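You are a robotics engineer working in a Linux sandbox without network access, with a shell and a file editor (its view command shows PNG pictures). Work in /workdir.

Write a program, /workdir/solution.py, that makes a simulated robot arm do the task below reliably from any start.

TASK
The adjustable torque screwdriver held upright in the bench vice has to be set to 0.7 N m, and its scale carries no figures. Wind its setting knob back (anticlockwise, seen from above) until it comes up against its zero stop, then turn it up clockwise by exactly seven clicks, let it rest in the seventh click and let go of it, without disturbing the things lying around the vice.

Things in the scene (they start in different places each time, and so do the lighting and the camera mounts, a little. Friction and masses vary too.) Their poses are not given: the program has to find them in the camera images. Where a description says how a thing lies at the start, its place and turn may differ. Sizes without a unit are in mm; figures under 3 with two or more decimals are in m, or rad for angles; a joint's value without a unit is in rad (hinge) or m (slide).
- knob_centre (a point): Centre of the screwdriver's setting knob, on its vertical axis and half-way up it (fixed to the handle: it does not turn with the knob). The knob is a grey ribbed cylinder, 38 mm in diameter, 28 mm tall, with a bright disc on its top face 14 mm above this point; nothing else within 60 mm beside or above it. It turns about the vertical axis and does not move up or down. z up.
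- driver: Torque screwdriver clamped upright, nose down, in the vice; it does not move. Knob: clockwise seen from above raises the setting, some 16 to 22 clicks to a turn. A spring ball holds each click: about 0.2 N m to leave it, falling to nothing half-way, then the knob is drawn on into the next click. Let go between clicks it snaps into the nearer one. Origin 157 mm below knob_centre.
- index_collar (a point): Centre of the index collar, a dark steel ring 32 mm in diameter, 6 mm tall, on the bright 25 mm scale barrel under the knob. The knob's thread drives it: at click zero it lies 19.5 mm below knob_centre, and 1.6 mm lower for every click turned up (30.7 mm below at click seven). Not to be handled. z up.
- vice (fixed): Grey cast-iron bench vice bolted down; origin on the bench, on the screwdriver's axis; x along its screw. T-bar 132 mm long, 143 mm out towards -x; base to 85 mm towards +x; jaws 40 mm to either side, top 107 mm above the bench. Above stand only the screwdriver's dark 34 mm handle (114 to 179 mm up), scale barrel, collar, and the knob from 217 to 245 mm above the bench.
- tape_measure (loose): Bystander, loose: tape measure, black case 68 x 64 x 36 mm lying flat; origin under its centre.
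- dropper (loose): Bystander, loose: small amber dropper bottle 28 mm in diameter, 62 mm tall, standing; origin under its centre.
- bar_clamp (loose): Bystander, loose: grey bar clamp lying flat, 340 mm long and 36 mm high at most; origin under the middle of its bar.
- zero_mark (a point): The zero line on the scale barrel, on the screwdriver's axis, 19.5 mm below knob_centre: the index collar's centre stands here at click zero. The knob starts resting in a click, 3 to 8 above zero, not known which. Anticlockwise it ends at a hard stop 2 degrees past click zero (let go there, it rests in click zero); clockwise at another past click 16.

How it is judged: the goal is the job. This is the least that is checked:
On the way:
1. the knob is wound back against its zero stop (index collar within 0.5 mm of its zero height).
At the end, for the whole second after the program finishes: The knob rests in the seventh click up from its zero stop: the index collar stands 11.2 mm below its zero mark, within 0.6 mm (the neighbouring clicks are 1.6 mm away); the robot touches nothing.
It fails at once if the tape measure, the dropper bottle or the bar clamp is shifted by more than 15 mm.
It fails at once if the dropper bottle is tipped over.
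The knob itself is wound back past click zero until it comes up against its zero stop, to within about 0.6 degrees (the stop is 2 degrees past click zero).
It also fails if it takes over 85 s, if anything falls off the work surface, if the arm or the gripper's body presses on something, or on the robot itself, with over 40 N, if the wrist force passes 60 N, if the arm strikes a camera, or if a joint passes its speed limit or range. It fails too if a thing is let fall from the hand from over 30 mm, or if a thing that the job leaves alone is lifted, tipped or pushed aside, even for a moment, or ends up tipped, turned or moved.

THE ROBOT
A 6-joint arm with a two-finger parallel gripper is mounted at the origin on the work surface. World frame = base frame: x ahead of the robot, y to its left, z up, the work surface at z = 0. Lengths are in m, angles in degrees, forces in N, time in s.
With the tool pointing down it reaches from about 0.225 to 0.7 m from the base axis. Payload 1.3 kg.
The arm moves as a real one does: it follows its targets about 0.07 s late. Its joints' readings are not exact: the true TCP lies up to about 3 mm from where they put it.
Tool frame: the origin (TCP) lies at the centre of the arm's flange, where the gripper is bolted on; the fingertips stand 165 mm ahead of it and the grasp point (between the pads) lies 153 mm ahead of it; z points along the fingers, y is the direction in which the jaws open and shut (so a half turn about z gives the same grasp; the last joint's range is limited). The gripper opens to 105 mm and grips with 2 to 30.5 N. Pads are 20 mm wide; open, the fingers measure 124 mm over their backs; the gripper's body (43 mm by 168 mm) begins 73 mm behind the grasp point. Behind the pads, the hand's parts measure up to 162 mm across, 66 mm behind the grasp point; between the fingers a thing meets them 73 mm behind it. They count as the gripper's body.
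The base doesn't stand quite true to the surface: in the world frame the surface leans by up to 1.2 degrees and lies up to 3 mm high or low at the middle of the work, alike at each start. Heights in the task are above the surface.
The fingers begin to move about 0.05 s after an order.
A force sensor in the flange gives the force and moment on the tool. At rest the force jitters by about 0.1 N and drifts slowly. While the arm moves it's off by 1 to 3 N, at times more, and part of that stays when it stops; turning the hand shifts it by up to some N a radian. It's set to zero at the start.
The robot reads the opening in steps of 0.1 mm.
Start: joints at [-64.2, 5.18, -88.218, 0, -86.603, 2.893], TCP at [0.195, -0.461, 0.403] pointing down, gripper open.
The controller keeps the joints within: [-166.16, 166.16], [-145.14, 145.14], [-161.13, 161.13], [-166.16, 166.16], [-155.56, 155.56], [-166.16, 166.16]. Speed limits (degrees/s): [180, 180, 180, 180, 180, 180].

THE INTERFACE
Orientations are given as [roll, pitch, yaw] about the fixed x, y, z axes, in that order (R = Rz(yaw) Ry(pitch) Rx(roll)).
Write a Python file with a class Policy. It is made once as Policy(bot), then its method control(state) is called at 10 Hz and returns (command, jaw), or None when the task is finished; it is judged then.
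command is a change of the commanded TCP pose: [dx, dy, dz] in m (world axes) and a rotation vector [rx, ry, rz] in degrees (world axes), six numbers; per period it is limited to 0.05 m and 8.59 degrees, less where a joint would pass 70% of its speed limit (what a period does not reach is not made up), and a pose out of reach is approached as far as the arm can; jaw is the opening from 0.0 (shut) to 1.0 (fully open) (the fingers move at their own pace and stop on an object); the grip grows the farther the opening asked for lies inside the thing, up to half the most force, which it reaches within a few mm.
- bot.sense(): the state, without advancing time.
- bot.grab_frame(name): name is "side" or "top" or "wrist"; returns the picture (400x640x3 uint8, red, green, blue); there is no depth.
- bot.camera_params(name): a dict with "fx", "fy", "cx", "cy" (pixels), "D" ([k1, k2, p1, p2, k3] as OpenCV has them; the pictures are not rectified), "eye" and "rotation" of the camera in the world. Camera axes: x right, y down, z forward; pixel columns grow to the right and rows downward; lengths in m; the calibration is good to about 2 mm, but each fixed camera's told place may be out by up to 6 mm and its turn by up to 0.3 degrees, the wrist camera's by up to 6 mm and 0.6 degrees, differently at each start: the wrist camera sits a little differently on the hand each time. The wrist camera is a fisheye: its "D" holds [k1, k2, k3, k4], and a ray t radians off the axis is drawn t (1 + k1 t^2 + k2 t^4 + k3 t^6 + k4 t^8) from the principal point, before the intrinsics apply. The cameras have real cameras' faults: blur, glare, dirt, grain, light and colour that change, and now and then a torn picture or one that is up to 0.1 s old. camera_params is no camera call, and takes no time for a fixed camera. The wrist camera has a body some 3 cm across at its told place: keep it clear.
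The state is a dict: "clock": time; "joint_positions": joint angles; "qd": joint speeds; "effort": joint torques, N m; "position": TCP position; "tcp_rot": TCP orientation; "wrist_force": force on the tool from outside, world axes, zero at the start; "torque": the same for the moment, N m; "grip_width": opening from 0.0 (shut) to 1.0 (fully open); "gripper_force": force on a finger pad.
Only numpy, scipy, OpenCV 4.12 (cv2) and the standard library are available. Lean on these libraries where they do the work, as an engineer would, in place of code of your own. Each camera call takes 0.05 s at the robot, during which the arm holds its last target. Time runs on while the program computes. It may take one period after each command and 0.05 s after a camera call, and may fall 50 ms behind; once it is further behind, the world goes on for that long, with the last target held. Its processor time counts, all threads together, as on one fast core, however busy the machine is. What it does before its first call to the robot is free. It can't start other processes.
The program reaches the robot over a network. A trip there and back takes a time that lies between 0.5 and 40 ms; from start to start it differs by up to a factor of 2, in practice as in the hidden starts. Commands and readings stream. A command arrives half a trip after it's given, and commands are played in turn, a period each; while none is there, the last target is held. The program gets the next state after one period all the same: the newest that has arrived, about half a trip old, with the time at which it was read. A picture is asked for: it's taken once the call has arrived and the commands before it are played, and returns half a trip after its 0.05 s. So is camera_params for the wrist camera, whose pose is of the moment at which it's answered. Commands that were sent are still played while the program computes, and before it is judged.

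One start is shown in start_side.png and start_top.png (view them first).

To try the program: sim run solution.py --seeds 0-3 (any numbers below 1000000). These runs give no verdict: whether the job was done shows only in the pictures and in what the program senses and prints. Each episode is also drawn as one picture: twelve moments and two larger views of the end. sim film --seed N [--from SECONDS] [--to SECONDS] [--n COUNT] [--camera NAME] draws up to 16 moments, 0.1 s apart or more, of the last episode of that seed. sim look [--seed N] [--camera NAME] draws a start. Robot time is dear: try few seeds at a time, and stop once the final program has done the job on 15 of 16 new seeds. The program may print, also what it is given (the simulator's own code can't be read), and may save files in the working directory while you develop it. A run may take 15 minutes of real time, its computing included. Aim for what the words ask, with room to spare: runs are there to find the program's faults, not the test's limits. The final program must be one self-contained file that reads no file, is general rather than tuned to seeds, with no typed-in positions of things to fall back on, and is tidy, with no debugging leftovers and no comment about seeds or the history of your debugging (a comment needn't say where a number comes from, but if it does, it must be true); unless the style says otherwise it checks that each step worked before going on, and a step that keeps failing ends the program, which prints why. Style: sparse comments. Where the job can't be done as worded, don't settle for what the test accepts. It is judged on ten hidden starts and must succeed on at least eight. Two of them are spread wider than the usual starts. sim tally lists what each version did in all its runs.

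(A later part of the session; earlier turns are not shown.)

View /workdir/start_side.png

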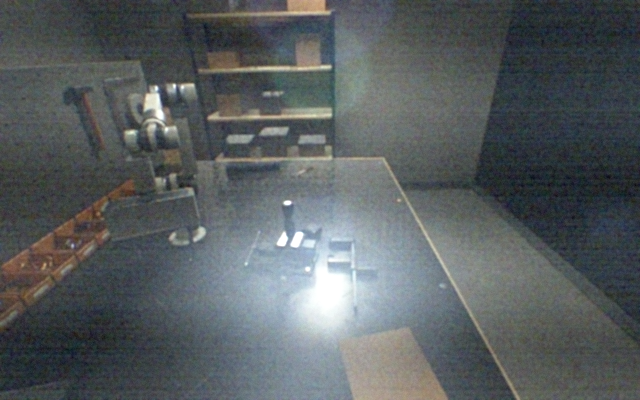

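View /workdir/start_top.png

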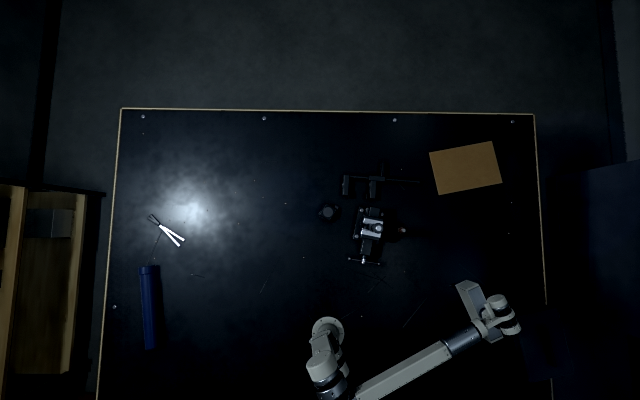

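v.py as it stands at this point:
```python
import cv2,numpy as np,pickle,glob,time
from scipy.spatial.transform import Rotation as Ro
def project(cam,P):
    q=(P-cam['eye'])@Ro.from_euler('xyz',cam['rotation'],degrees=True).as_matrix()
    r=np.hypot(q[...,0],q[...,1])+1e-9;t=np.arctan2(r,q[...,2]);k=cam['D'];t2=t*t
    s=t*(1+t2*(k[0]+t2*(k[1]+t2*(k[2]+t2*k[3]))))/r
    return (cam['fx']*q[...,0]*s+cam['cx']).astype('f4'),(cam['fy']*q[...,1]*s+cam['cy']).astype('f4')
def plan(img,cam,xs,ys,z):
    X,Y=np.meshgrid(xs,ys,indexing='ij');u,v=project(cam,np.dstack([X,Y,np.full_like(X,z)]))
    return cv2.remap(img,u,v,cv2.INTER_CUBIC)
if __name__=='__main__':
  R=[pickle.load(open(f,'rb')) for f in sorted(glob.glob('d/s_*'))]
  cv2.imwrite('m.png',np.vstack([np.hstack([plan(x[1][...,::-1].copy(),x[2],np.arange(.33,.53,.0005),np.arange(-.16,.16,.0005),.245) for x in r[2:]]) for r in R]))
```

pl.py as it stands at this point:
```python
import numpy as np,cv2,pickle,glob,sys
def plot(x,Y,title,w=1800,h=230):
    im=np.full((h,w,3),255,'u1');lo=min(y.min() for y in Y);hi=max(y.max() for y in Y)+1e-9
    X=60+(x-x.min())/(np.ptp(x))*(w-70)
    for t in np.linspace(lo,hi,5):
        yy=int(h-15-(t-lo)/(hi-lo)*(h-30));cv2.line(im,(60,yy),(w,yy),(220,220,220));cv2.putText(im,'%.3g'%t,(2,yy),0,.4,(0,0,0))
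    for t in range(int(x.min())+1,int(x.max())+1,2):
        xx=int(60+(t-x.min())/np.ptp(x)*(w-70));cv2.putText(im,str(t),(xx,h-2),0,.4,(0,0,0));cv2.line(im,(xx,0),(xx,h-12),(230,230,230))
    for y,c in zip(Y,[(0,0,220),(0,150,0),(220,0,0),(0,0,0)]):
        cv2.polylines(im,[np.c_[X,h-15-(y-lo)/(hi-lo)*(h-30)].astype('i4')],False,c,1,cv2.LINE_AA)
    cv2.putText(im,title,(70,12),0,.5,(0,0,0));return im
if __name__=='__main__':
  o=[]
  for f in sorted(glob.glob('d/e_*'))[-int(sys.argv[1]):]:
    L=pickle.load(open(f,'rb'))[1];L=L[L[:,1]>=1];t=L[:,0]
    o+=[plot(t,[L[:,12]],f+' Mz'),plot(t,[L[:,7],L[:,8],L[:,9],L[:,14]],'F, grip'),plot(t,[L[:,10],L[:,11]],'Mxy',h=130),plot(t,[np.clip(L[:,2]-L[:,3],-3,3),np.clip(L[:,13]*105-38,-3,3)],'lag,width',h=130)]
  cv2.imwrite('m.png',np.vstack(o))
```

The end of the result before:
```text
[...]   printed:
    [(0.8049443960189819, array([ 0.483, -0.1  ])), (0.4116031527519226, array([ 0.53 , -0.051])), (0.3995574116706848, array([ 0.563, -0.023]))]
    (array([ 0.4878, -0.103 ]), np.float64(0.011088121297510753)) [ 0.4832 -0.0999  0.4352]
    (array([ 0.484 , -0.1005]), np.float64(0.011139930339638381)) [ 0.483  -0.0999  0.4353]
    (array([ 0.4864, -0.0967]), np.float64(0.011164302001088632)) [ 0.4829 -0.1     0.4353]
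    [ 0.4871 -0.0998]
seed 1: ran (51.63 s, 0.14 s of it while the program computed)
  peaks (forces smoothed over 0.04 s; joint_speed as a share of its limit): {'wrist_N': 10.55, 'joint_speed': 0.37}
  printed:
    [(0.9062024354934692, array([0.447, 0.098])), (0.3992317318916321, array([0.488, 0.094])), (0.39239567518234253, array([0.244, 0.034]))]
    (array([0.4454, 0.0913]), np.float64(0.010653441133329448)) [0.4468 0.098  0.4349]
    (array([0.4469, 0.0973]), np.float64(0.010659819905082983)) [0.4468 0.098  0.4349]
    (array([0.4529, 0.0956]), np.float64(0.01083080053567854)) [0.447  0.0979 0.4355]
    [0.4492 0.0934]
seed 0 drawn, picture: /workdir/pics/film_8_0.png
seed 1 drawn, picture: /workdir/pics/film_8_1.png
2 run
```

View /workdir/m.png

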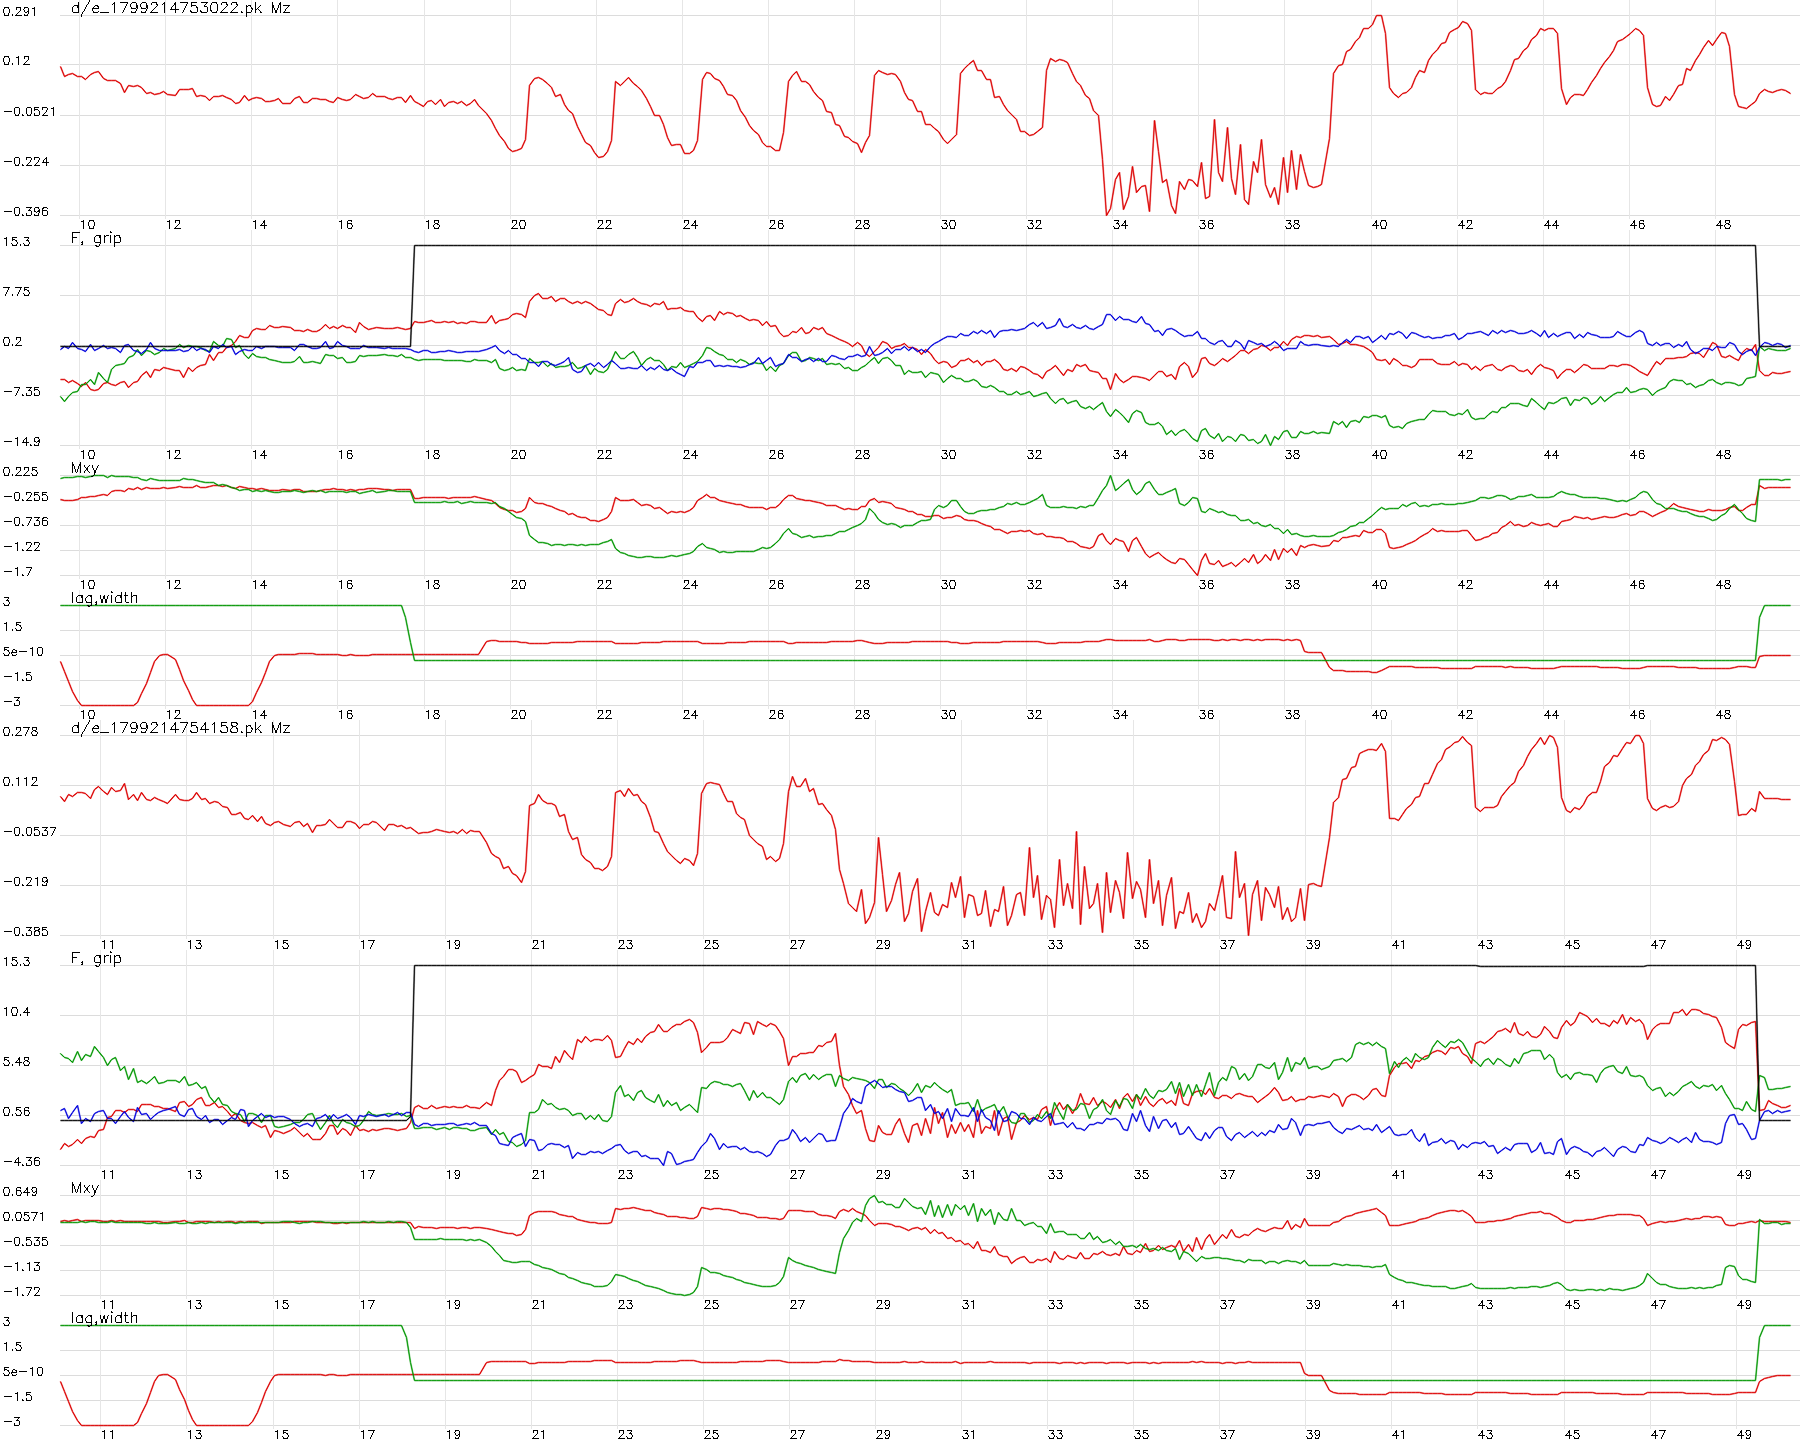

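```bash
cd /workdir; python3 -c "
import cv2,numpy as np,pickle,glob
R=[pickle.load(open(f,'rb'))[0] for f in sorted(glob.glob('d/e_*'))]
cv2.imwrite('m.png',np.vstack([np.hstack([r[i][0][...,::-1] for i in (3,7,9)]) for r in R]))"
```

View /workdir/m.png

View /workdir/pics/film_8_1.png

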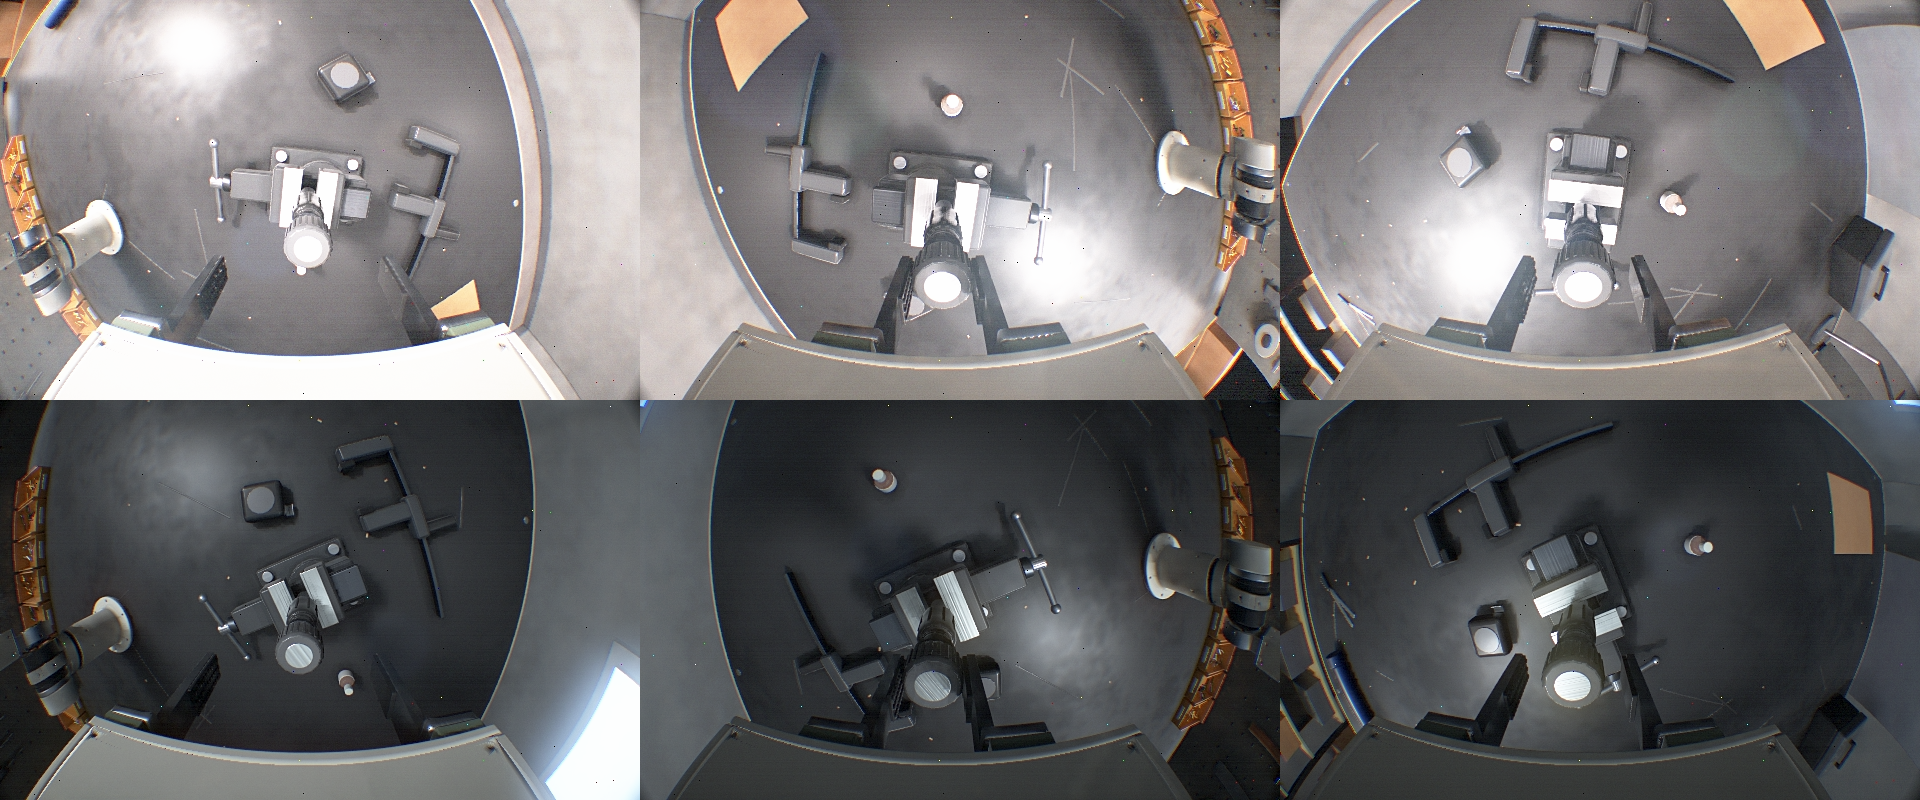

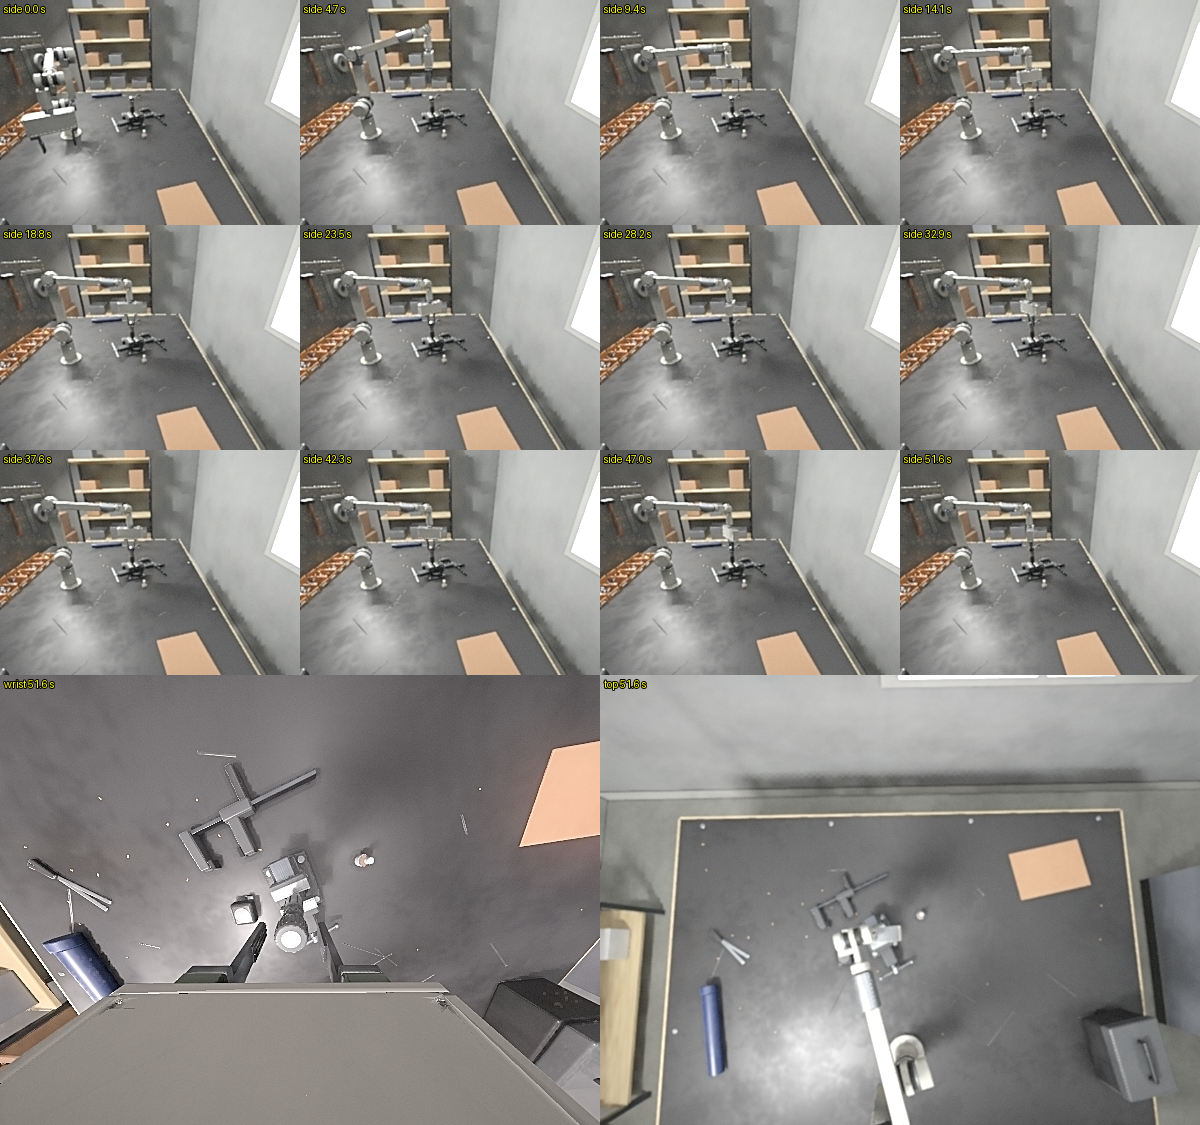

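```bash
cd /workdir; cat > solution.py <<'E'
"""Set a torque screwdriver: wind its knob back to the zero stop, then up seven clicks.

The wrist camera finds the knob; the clicks and the stop are felt in the wrist moment.
"""
import cv2
import numpy as np
from scipy.optimize import least_squares
from scipy.spatial.transform import Rotation

PERIOD = 0.1
DEADLINE = 81.0
CLICKS = 7

KNOB_TOP = 0.245
KNOB_WIDTH = 0.038
DISC_RADIUS = 0.011
PITCH_RANGE = (360 / 22, 360 / 16)
CLICK_TORQUE = 0.2

MAX_OPENING = 0.105
CLEAR_JAW = 0.65
GRASP_REACH = 0.153
GRASP_Z = KNOB_TOP - 0.013 + GRASP_REACH
HOVER_Z = GRASP_Z + 0.05
SURVEY_Z = 0.56

# Hand yaws are relative to the knob's bearing, which keeps the last joint within its range.
SWING = 100.0
TURN_UP_FROM = 70.0
TURN_STEP = 1.3
CLICK_OVERDUE = 1.25 * PITCH_RANGE[1]
YIELD_PER_NEWTON = 2e-5
MAX_LOAD = 25.0

ANTICLOCKWISE, CLOCKWISE = 1, -1


class StepFailed(Exception):
    pass


def rotation(rpy):
    return Rotation.from_euler("xyz", rpy, degrees=True)


def plan_view(view, xs, ys):
    """The fisheye picture redrawn on the plane of the knob's top; rows run along x, columns along y."""
    grey, cam = view
    gx, gy = np.meshgrid(xs, ys, indexing="ij")
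    points = np.dstack([gx, gy, np.full_like(gx, KNOB_TOP)])
    rays = (points - cam["eye"]) @ rotation(cam["rotation"]).as_matrix()
    matrix = np.array([[cam["fx"], 0, cam["cx"]], [0, cam["fy"], cam["cy"]], [0, 0, 1]])
    pixels = cv2.fisheye.distortPoints(rays[..., :2] / np.maximum(rays[..., 2:], 1e-3), matrix,
                                       np.asarray(cam["D"], float))
    return cv2.remap(grey, pixels.astype(np.float32), None, cv2.INTER_CUBIC, borderMode=cv2.BORDER_REPLICATE)


def disc_score(plan, radius):
    """How well the gradients round each pixel point at it, as on a bright disc's rim; 1 at best."""
    plan = cv2.GaussianBlur(plan, (0, 0), 1.0)
    gu = cv2.Sobel(plan, cv2.CV_32F, 1, 0, scale=0.125)
    gv = cv2.Sobel(plan, cv2.CV_32F, 0, 1, scale=0.125)
    size = cv2.magnitude(gu, gv) + 1.0
    n = int(radius) + 3
    v, u = np.mgrid[-n:n + 1, -n:n + 1].astype(np.float32)
    r = np.hypot(u, v) + 1e-6
    ring = np.exp(-0.5 * ((r - radius) / 0.8) ** 2)
    ring /= -ring.sum() * r
    return cv2.filter2D(gu / size, -1, ring * u) + cv2.filter2D(gv / size, -1, ring * v)


def search_disc(views):
    """Where the views best agree on a disc at the knob's height, and how well; lower discs part by parallax."""
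    step = 0.001
    xs, ys = np.arange(0.22, 0.72, step), np.arange(-0.42, 0.42, step)
    slack = cv2.getStructuringElement(cv2.MORPH_ELLIPSE, (11, 11))
    scores = [cv2.dilate(disc_score(plan_view(view, xs, ys), DISC_RADIUS / step), slack) for view in views]
    _, score, _, (j, i) = cv2.minMaxLoc(cv2.GaussianBlur(np.mean(scores, axis=0), (0, 0), 1.5))
    return np.array([xs[i], ys[j]]), score


def fit_disc(view, guess):
    """Centre of the disc near guess, from a circle fitted to its rim, or None."""
    step = 0.0005
    radius = DISC_RADIUS / step
    span = np.arange(-0.04, 0.04, step)
    plan = plan_view(view, guess[0] + span, guess[1] + span)
    scores = np.max([disc_score(plan, k * radius) for k in (0.92, 1.0, 1.08)], axis=0)
    _, score, _, centre = cv2.minMaxLoc(scores)
    if score < 0.35:
        return None
    angles = np.linspace(0, 2 * np.pi, 72, endpoint=False)
    radii = np.arange(0.75, 1.25, 0.005) * radius
    u = (centre[0] + np.outer(np.cos(angles), radii)).astype(np.float32)
    v = (centre[1] + np.outer(np.sin(angles), radii)).astype(np.float32)
    spokes = cv2.remap(cv2.GaussianBlur(plan, (0, 0), 1.0), u, v, cv2.INTER_LINEAR)
    rim = np.arange(len(angles)), np.argmin(np.gradient(cv2.blur(spokes, (7, 1)), axis=1), axis=1)
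    fit = least_squares(lambda c: np.hypot(u[rim] - c[0], v[rim] - c[1]) - c[2], [*centre, radius],
                        loss="cauchy", f_scale=0.5)
    if np.mean(np.abs(fit.fun) < 1.0) < 0.6:
        return None
    return guess + span[0] + step * fit.x[1::-1]


def common_centre(yaws, sightings):
    """The point behind sightings whose error (the camera's mounting) turns with the hand, and the misfit."""
    seen = np.array(sightings) @ [1, 1j]
    model = np.column_stack([np.ones(len(yaws)), np.exp(1j * np.radians(yaws))])
    solution = np.linalg.lstsq(model, seen, rcond=None)[0]
    return np.array([solution[0].real, solution[0].imag]), np.abs(model @ solution - seen).max()


class ClickCounter:
    """A click is a rise of the resisting torque and then its collapse."""

    def __init__(self):
        self.recent = [0.0, 0.0, 0.0]
        self.trough = self.peak = 0.0
        self.angles, self.peaks = [], []

    def update(self, angle, resistance):
        self.recent = self.recent[1:] + [resistance]
        torque = float(np.median(self.recent))
        self.peak = max(self.peak, torque)
        rise = self.peak - self.trough
        if rise > 0.5 * CLICK_TORQUE and torque < self.trough + 0.35 * rise:
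            self.angles.append(angle)
            self.peaks.append(self.peak)
            self.trough = self.peak = torque
        elif rise <= 0.5 * CLICK_TORQUE and torque < self.trough:
            self.trough = self.peak = torque

    def overdue(self, angle):
        return angle - (self.angles[-1] if self.angles else 0.0) > CLICK_OVERDUE

    def excess(self):
        """How far the torque since the last click has risen above what the clicks took."""
        return self.peak - max(self.peaks, default=CLICK_TORQUE)


class Policy:
    def __init__(self, bot):
        self.bot = bot
        self.state = bot.sense()
        self.position = np.array(self.state["position"], float)
        self.attitude = rotation(self.state["tcp_rot"])
        self.yaw = float(self.state["tcp_rot"][2])
        self.jaw = 1.0
        self.axis = self.bearing = None
        self.free_wrench = None
        self.tare = np.zeros(6)
        self.steps = self.run()

    def control(self, state):
        self.state = state
        return next(self.steps, None)

    def run(self):
        try:
            yield from self.move([*self.position[:2], SURVEY_Z - 0.06], self.yaw, settle=0)
            yield from self.attempt(self.locate_knob, 3)
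            yield from self.attempt(self.set_knob, 3)
            print(f"Done: the knob rests in click {CLICKS}.")
        except StepFailed as failure:
            print(f"Giving up: {failure}.")
        self.jaw = 1.0
        yield from self.wait(4)
        yield from self.move([*self.position[:2], max(self.position[2], HOVER_Z)], self.yaw, speed=0.12)

    def attempt(self, step, tries):
        for number in range(tries):
            try:
                return (yield from step(number))
            except StepFailed as failure:
                if number == tries - 1 or self.state["clock"] > DEADLINE - 5:
                    raise
                print(f"Trying again: {failure}.")

    # Motion

    def command(self, position, yaw):
        attitude = rotation([180, 0, yaw])
        change = np.r_[position - self.position, (attitude * self.attitude.inv()).as_rotvec(degrees=True)]
        self.position, self.attitude, self.yaw = position, attitude, yaw
        return change, self.jaw

    def wait(self, periods):
        for _ in range(periods):
            yield self.command(self.position, self.yaw)

    def move(self, goal, yaw, speed=0.3, settle=3):
        start, start_yaw = self.position, self.yaw
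        shift, turn = np.array(goal) - start, yaw - start_yaw
        duration = np.pi / 2 * max(np.linalg.norm(shift) / speed, abs(turn) / 75.0)
        for phase in np.linspace(0, np.pi, int(duration / PERIOD) + 4)[1:]:
            share = (1 - np.cos(phase)) / 2
            yield self.command(start + share * shift, start_yaw + share * turn)
        yield from self.wait(settle)

    def yield_to_knob(self, turn=0.0):
        """One period of turning in which the hand gives way sideways, so both pads bear evenly."""
        load = self.load()
        if np.linalg.norm(load[:3]) > MAX_LOAD:
            raise StepFailed("the load on the wrist is too high")
        if self.state["clock"] > DEADLINE:
            raise StepFailed("out of time")
        # The moments tell the side force at the pads with less error than the force reading does.
        side_force = np.array([-load[4], load[3], 0.0]) / GRASP_REACH
        return self.command(self.position + YIELD_PER_NEWTON * side_force, self.yaw + turn)

    # Sensing

    def look(self):
        grey = cv2.cvtColor(self.bot.grab_frame("wrist"), cv2.COLOR_RGB2GRAY)
        return cv2.medianBlur(grey, 3).astype(np.float32), self.bot.camera_params("wrist")

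    def hand_yaw(self):
        return self.yaw + (self.state["tcp_rot"][2] - self.yaw + 180) % 360 - 180

    def wrench(self):
        return np.r_[self.state["wrist_force"], self.state["torque"]]

    def load(self):
        """Force and moment on the hand, less what the sensor shows at this yaw with nothing touching."""
        yaw = np.clip(self.hand_yaw() - self.bearing, -SWING, SWING)
        return self.wrench() - np.polynomial.polynomial.polyval(yaw, self.free_wrench) - self.tare

    def zero_load(self):
        loads = []
        for _ in range(3):
            yield from self.wait(1)
            loads.append(self.load())
        self.tare += np.mean(loads, axis=0)

    # The job

    def locate_knob(self, number):
        x = (0.44, 0.52, 0.34)[number]
        views = []
        for y in (-0.13, 0.0, 0.13):
            yield from self.move([x, y, SURVEY_Z], 0.0)
            views.append(self.look())
        guess, score = search_disc(views)
        if score < 0.5:
            raise StepFailed("the knob is not to be seen")
        self.bearing = np.degrees(np.arctan2(guess[1], guess[0]))
        hover = [*guess, HOVER_Z + 0.015 * number]
        yield from self.move(hover, self.bearing + SWING)

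        # Swinging the hand over the knob cancels the camera's mounting error and shows the sensor's drift.
        yaws, sightings, readings = [], [], []
        for yaw in self.bearing + np.linspace(SWING, -SWING, 4):
            for command in self.move(hover, yaw):
                yield command
                readings.append(np.r_[self.hand_yaw() - self.bearing, self.wrench()])
            for _ in range(3):
                centre = fit_disc(self.look(), guess)
                if centre is not None:
                    yaws.append(yaw)
                    sightings.append(centre)
                    break
        if len(sightings) < 3:
            raise StepFailed("the knob's disc is not clear from close by")
        self.axis, misfit = common_centre(yaws, sightings)
        if misfit > 0.002:
            raise StepFailed("the close views of the knob disagree")
        readings = np.array(readings)
        self.free_wrench = np.polynomial.polynomial.polyfit(readings[:, 0], readings[:, 1:], 3)

    def set_knob(self, _):
        yield from self.grip(-SWING)
        yield from self.wind_back()
        yield from self.grip(TURN_UP_FROM)
        yield from self.turn_up()
        yield from self.let_go()

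    def let_go(self):
        self.jaw = CLEAR_JAW
        for _ in range(15):
            yield from self.wait(1)
            if self.state["grip_width"] > CLEAR_JAW - 0.05:
                return
        raise StepFailed("the fingers do not open")

    def grip(self, yaw):
        yield from self.let_go()
        yield from self.move([*self.axis, self.position[2]], self.bearing + yaw, settle=1)
        yield from self.zero_load()
        if self.position[2] > GRASP_Z + 0.001:
            for command in self.move([*self.axis, GRASP_Z], self.yaw, speed=0.06, settle=1):
                yield command
                if self.load()[2] > 10.0:
                    yield from self.move([*self.axis, HOVER_Z], self.yaw)
                    raise StepFailed("the fingers met something on the way down")
            yield from self.zero_load()
        for opening in KNOB_WIDTH + np.array([0.010, 0.007, 0.004, 0.002, 0.0, -0.002]):
            self.jaw = opening / MAX_OPENING
            yield self.yield_to_knob()
        self.jaw = 0.0
        for _ in range(5):
            yield self.yield_to_knob()
        width = self.state["grip_width"] * MAX_OPENING
        if abs(width - KNOB_WIDTH) > 0.0025 or self.state["gripper_force"] < 8.0:
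            raise StepFailed(f"the fingers closed to {1000 * width:.1f} mm, not on the knob")

    def turn(self, direction, counter, start):
        """Turn for one period, count any click, and return the angle from start."""
        if abs(self.state["joint_positions"][5]) > 155.0:
            raise StepFailed("the wrist is at the end of its travel")
        yield self.yield_to_knob(direction * TURN_STEP)
        angle = direction * (self.hand_yaw() - start)
        counter.update(angle, -direction * self.load()[5])
        return angle

    def wind_back(self):
        counter, start = ClickCounter(), self.hand_yaw()
        while True:
            angle = yield from self.turn(ANTICLOCKWISE, counter, start)
            if len(counter.angles) >= 2 and counter.excess() > 0.5 * CLICK_TORQUE:
                break
            # Pads with little friction slide round the stopped knob before the torque gets that high.
            if counter.overdue(angle):
                if counter.excess() < 0.1 * CLICK_TORQUE:
                    raise StepFailed("the pads slip without having reached the stop")
                break
        print(f"Zero stop after {len(counter.angles)} clicks and {angle:.0f} degrees, at {counter.peak:.2f} N m; "
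              f"the clicks took up to {max(counter.peaks, default=0.0):.2f} N m.")

    def turn_up(self):
        counter, start = ClickCounter(), self.hand_yaw()
        while len(counter.angles) < CLICKS:
            angle = yield from self.turn(CLOCKWISE, counter, start)
            if counter.overdue(angle):
                raise StepFailed(f"no click follows click {len(counter.angles)}")
        pitch, first = np.polyfit(np.arange(CLICKS), counter.angles, 1)
        even = np.abs(np.diff(counter.angles) / pitch - 1).max() < 0.3
        if not (even and PITCH_RANGE[0] - 1 < pitch < PITCH_RANGE[1] + 2 and 0.35 < first / pitch < 1.0):
            raise StepFailed(f"the clicks came unevenly, at {np.round(counter.angles)} degrees")

        remaining = start + CLOCKWISE * CLICKS * pitch - self.yaw
        for turn in [remaining / 6] * 6 + [0.0] * 4:
            yield self.yield_to_knob(turn)
        torque = self.load()[5]
        print(f"{CLICKS} clicks up, {pitch:.1f} degrees apart, the first at {first:.0f}; {torque:.2f} N m at rest.")
        if abs(torque) > 0.8 * max(counter.peaks):
            raise StepFailed("the knob does not rest in its click")
E
cat > dev.txt <<'E'

import pickle,time
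_P=Policy
_fit=fit_disc;_cc=common_centre;_sd=search_disc
def search_disc(v):
    r=_sd(v);print('search',r);return r
def fit_disc(v,g):
    r=_fit(v,g)
    if r is None: print('fit failed')
    return r
def common_centre(y,s):
    r=_cc(y,s);print('centre',r,len(y));return r
class Policy(_P):
    def __init__(s,bot):
        s.log=[];s.rec=[];s.ins=[];super().__init__(bot)
    def look(s):
        v=super().look();s.rec.append((v[0].astype('u1'),v[1]));return v
    def control(s,st):
        r=super().control(st)
        if s.free_wrench is not None and not s.ins:
            s.log.append(np.r_[st['clock'],1,s.yaw,s.hand_yaw(),st['position'],s.load(),st['grip_width'],st['gripper_force'],st['effort'][5],s.position,st['joint_positions'][5]])
        if r is None: pickle.dump((s.rec,np.array(s.log),s.ins,s.axis),open('d/e_%d.pk'%(time.time()*1000),'wb'))
        return r
    def run(s):
        yield from super().run()
        print('end',s.state['clock'])
        if s.axis is None: return
        s.ins.append(None);s.jaw=0
        b=np.radians(s.bearing);ex=np.array([np.cos(b),np.sin(b)]);ey=np.array([-ex[1],ex[0]])
        p=s.axis-0.095*ex+0.085*ey
        yield from s.move([*p,HOVER_Z],s.bearing)
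        yield from s.move([*p,0.29],s.bearing,speed=0.2)
        s.ins=[(s.bot.grab_frame('wrist'),s.bot.camera_params('wrist')) for i in range(3)]
E
cat > ins.py <<'E'
import pickle,glob,sys,cv2,numpy as np
from v import project
o=[]
for f in sorted(glob.glob('d/e_*'))[-int(sys.argv[1]):]:
    _,_,ins,ax=pickle.load(open(f,'rb'));im=np.median([i[0] for i in ins],0).astype('f4');c=ins[0][1]
    d=c['eye'][:2]-ax;d/=np.linalg.norm(d);n=np.array([-d[1],d[0]])
    S,Z=np.meshgrid(np.arange(-.03,.03,.000125),np.arange(.265,.175,-.000125))
    P=np.dstack([ax[0]+d[0]*.016+n[0]*S,ax[1]+d[1]*.016+n[1]*S,Z]);u,v=project(c,P)
    r=cv2.remap(im,u,v,cv2.INTER_CUBIC);lo,hi=np.percentile(r,[0.5,99]);r=(np.clip((r-lo)/(hi-lo),0,1)**.6*255).astype('u1')[...,::-1].copy()
    for k in range(0,90,2): cv2.line(r,(0,k*8),(25 if k%10==0 else 10,k*8),(0,255,255))
    o.append(r)
cv2.imwrite('m2.png',np.hstack(o))
E
cat solution.py dev.txt > p3.py; sim run p3.py --seeds 2-4; python3 pl.py 2; python3 ins.py 3
```

View /workdir/m.png

View /workdir/m2.png

```text
seed 2: ran (51.74 s, 0.21 s of it while the program computed)
  peaks (forces smoothed over 0.04 s; joint_speed as a share of its limit): {'wrist_N': 7.85, 'joint_speed': 0.52}
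  printed:
    search (array([ 0.459, -0.147]), 0.9317748546600342)
    centre (array([ 0.46401199, -0.1465876 ]), np.float64(6.894645317762887e-05)) 4
    Zero stop after 7 clicks and 146 degrees, at 0.33 N m; the clicks took up to 0.22 N m.
    7 clicks up, 20.1 degrees apart, the first at 14; 0.03 N m at rest.
    Done: the knob rests in click 7.
    end 46.4333
seed 3: ran (48.46 s, 0.23 s of it while the program computed)
  peaks (forces smoothed over 0.04 s; joint_speed as a share of its limit): {'wrist_N': 9.05, 'joint_speed': 0.52}
  printed:
    search (array([ 0.515, -0.142]), 0.9337571859359741)
    centre (array([ 0.51613923, -0.14228746]), np.float64(5.499087851780919e-05)) 4
    Zero stop after 4 clicks and 86 degrees, at 0.40 N m; the clicks took up to 0.20 N m.
    7 clicks up, 20.2 degrees apart, the first at 14; 0.02 N m at rest.
    Done: the knob rests in click 7.
    end 43.15
seed 4: ran (52.23 s, 0.38 s of it while the program computed)
  peaks (forces smoothed over 0.04 s; joint_speed as a share of its limit): {'wrist_N': 8.17, 'joint_speed': 0.43}
  printed:
    search (array([0.496, 0.026]), 0.938011109828949)
    centre (array([0.49465609, 0.02704791]), np.float64(3.766782879291968e-05)) 4
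    Zero stop after 7 clicks and 147 degrees, at 0.32 N m; the clicks took up to 0.20 N m.
    7 clicks up, 20.1 degrees apart, the first at 14; 0.00 N m at rest.
    Done: the knob rests in click 7.
    end 46.9667
seed 2 drawn, picture: /workdir/pics/film_11_2.png
seed 3 drawn, picture: /workdir/pics/film_11_3.png
seed 4 drawn, picture: /workdir/pics/film_11_4.png
3 run
```

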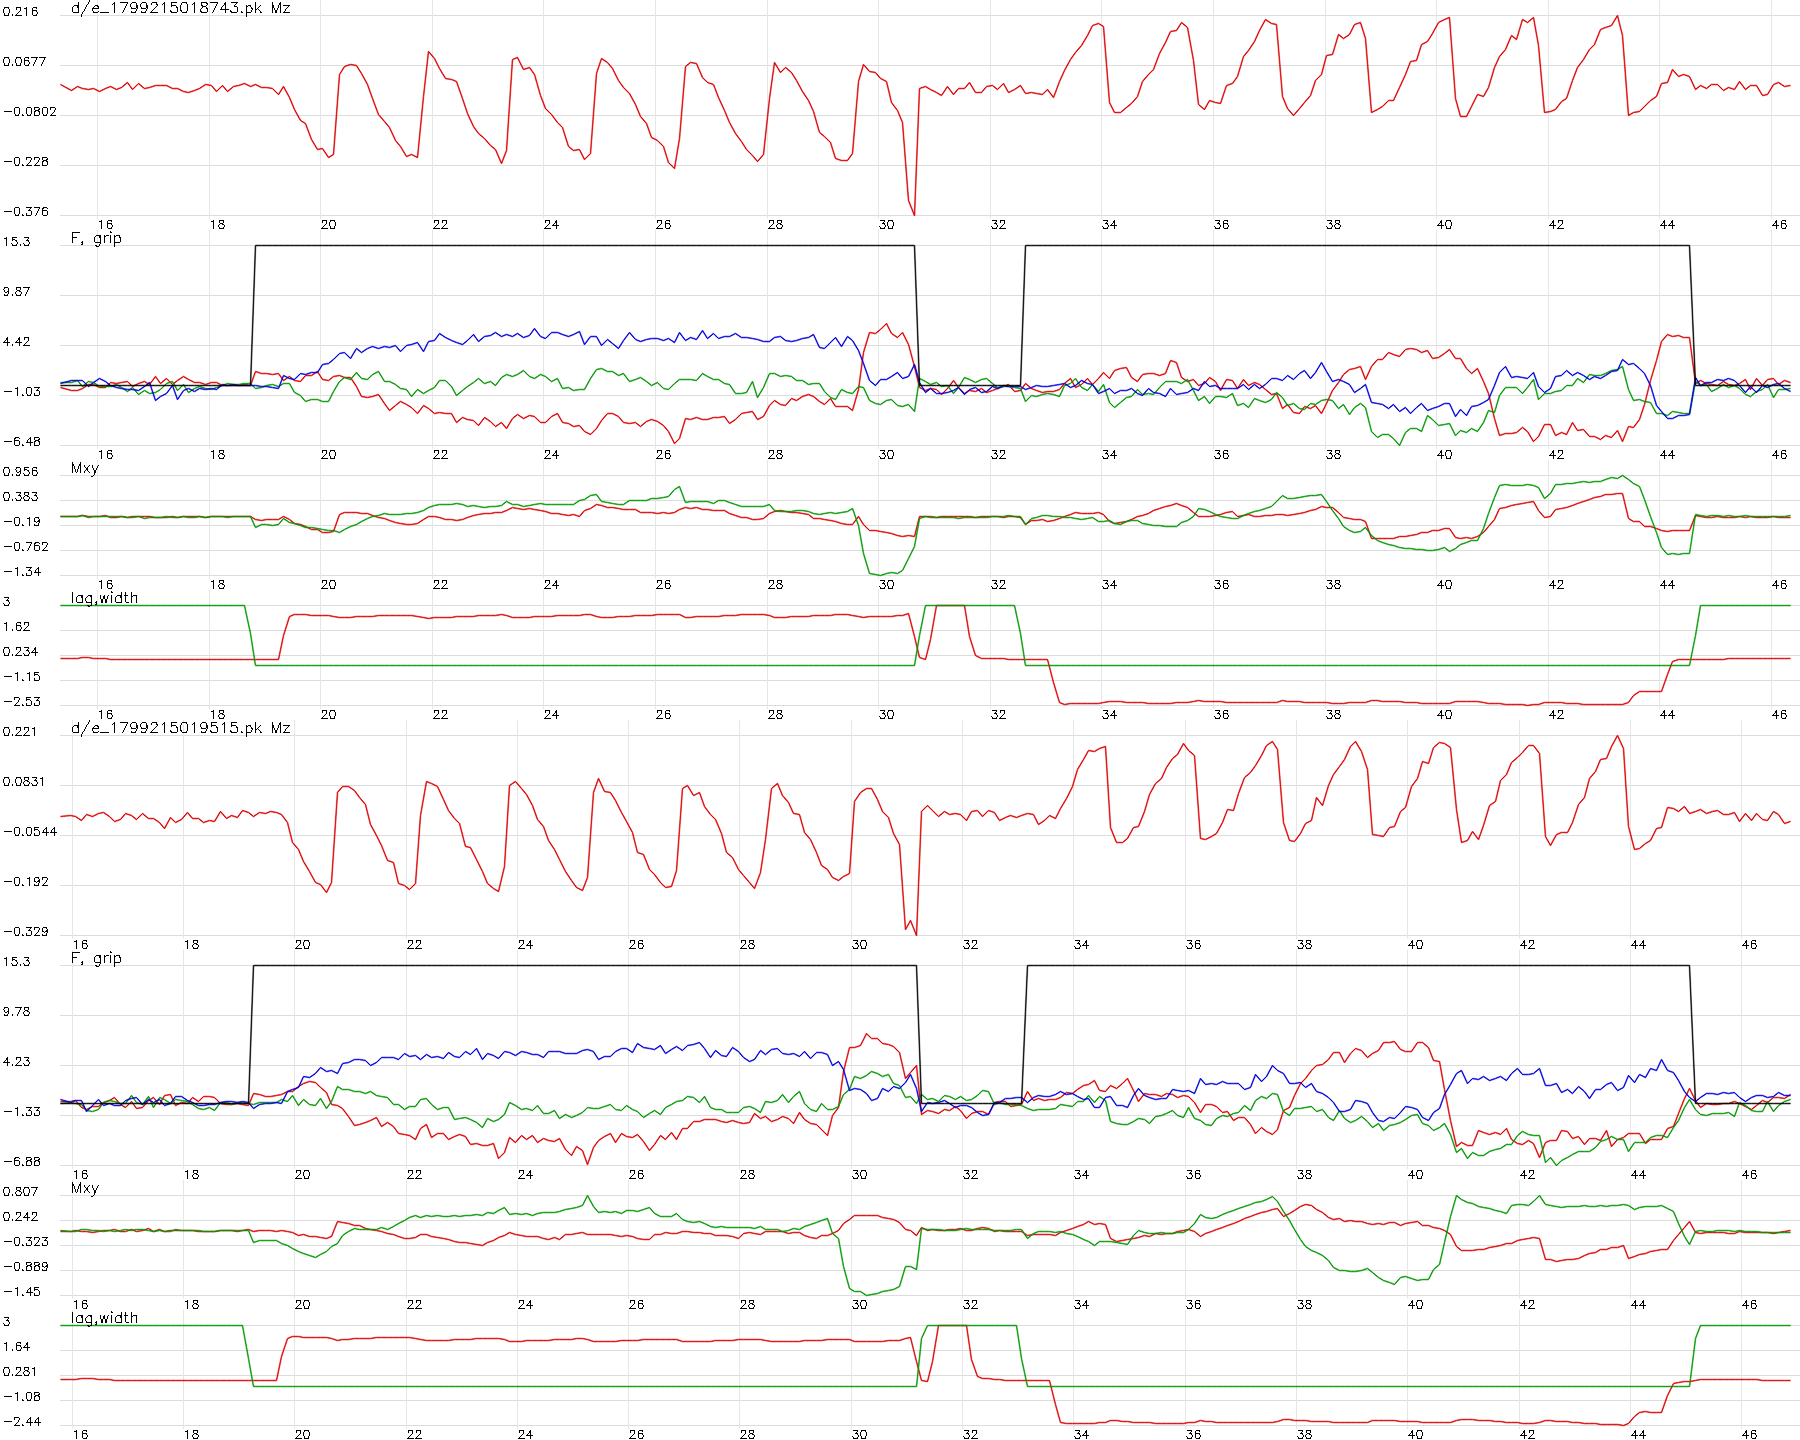

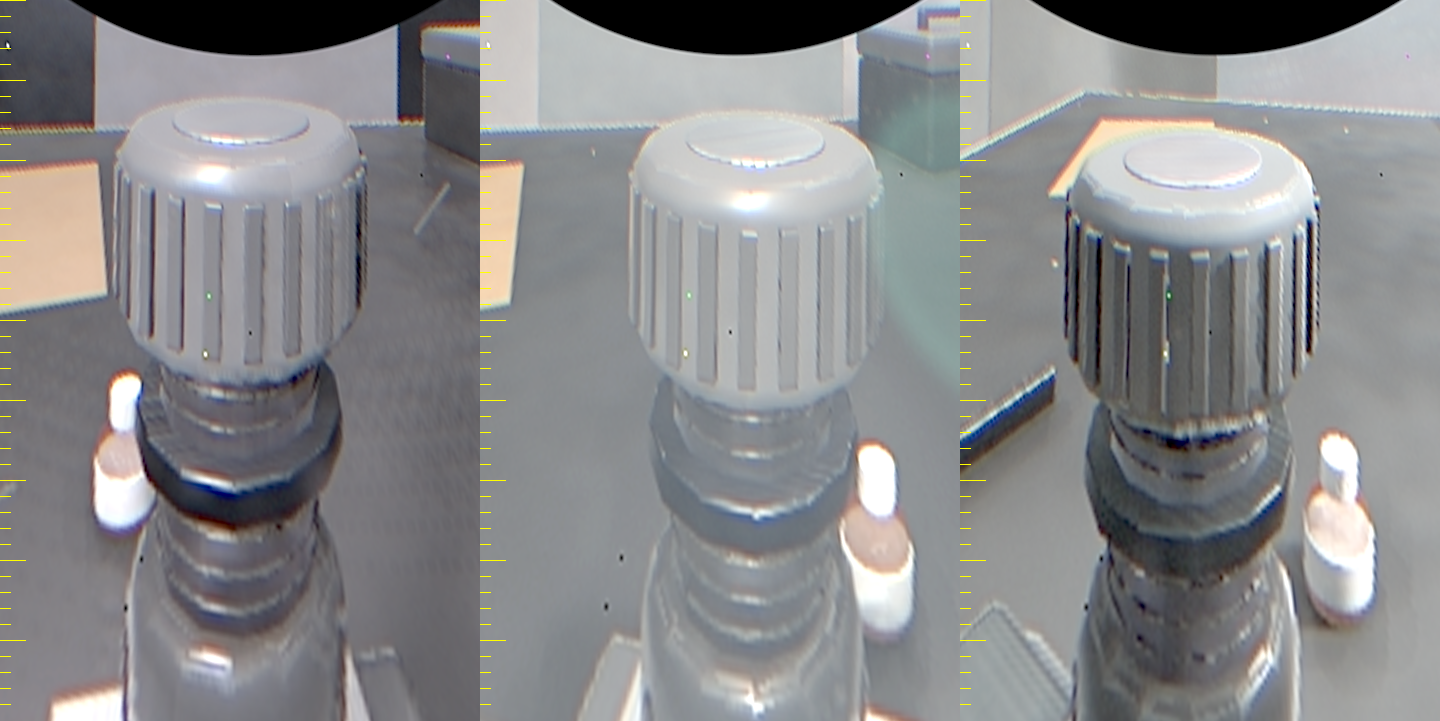

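```bash
cd /workdir; python3 -c "
from pl import *
o=[]
for f in sorted(glob.glob('d/e_*'))[-2:]:
    L=pickle.load(open(f,'rb'))[1];L=L[L[:,0]>18.5][:-20];t=L[:,0]
    for k in range(3): o.append(plot(t,[1e3*(L[:,16+k]-L[0,16+k]),1e3*(L[:,4+k]-L[0,16+k]),L[:,7+k]/10],'cmd, meas, F/10 '+'xyz'[k],h=190))
cv2.imwrite('m.png',np.vstack(o))"
```

View /workdir/m.png

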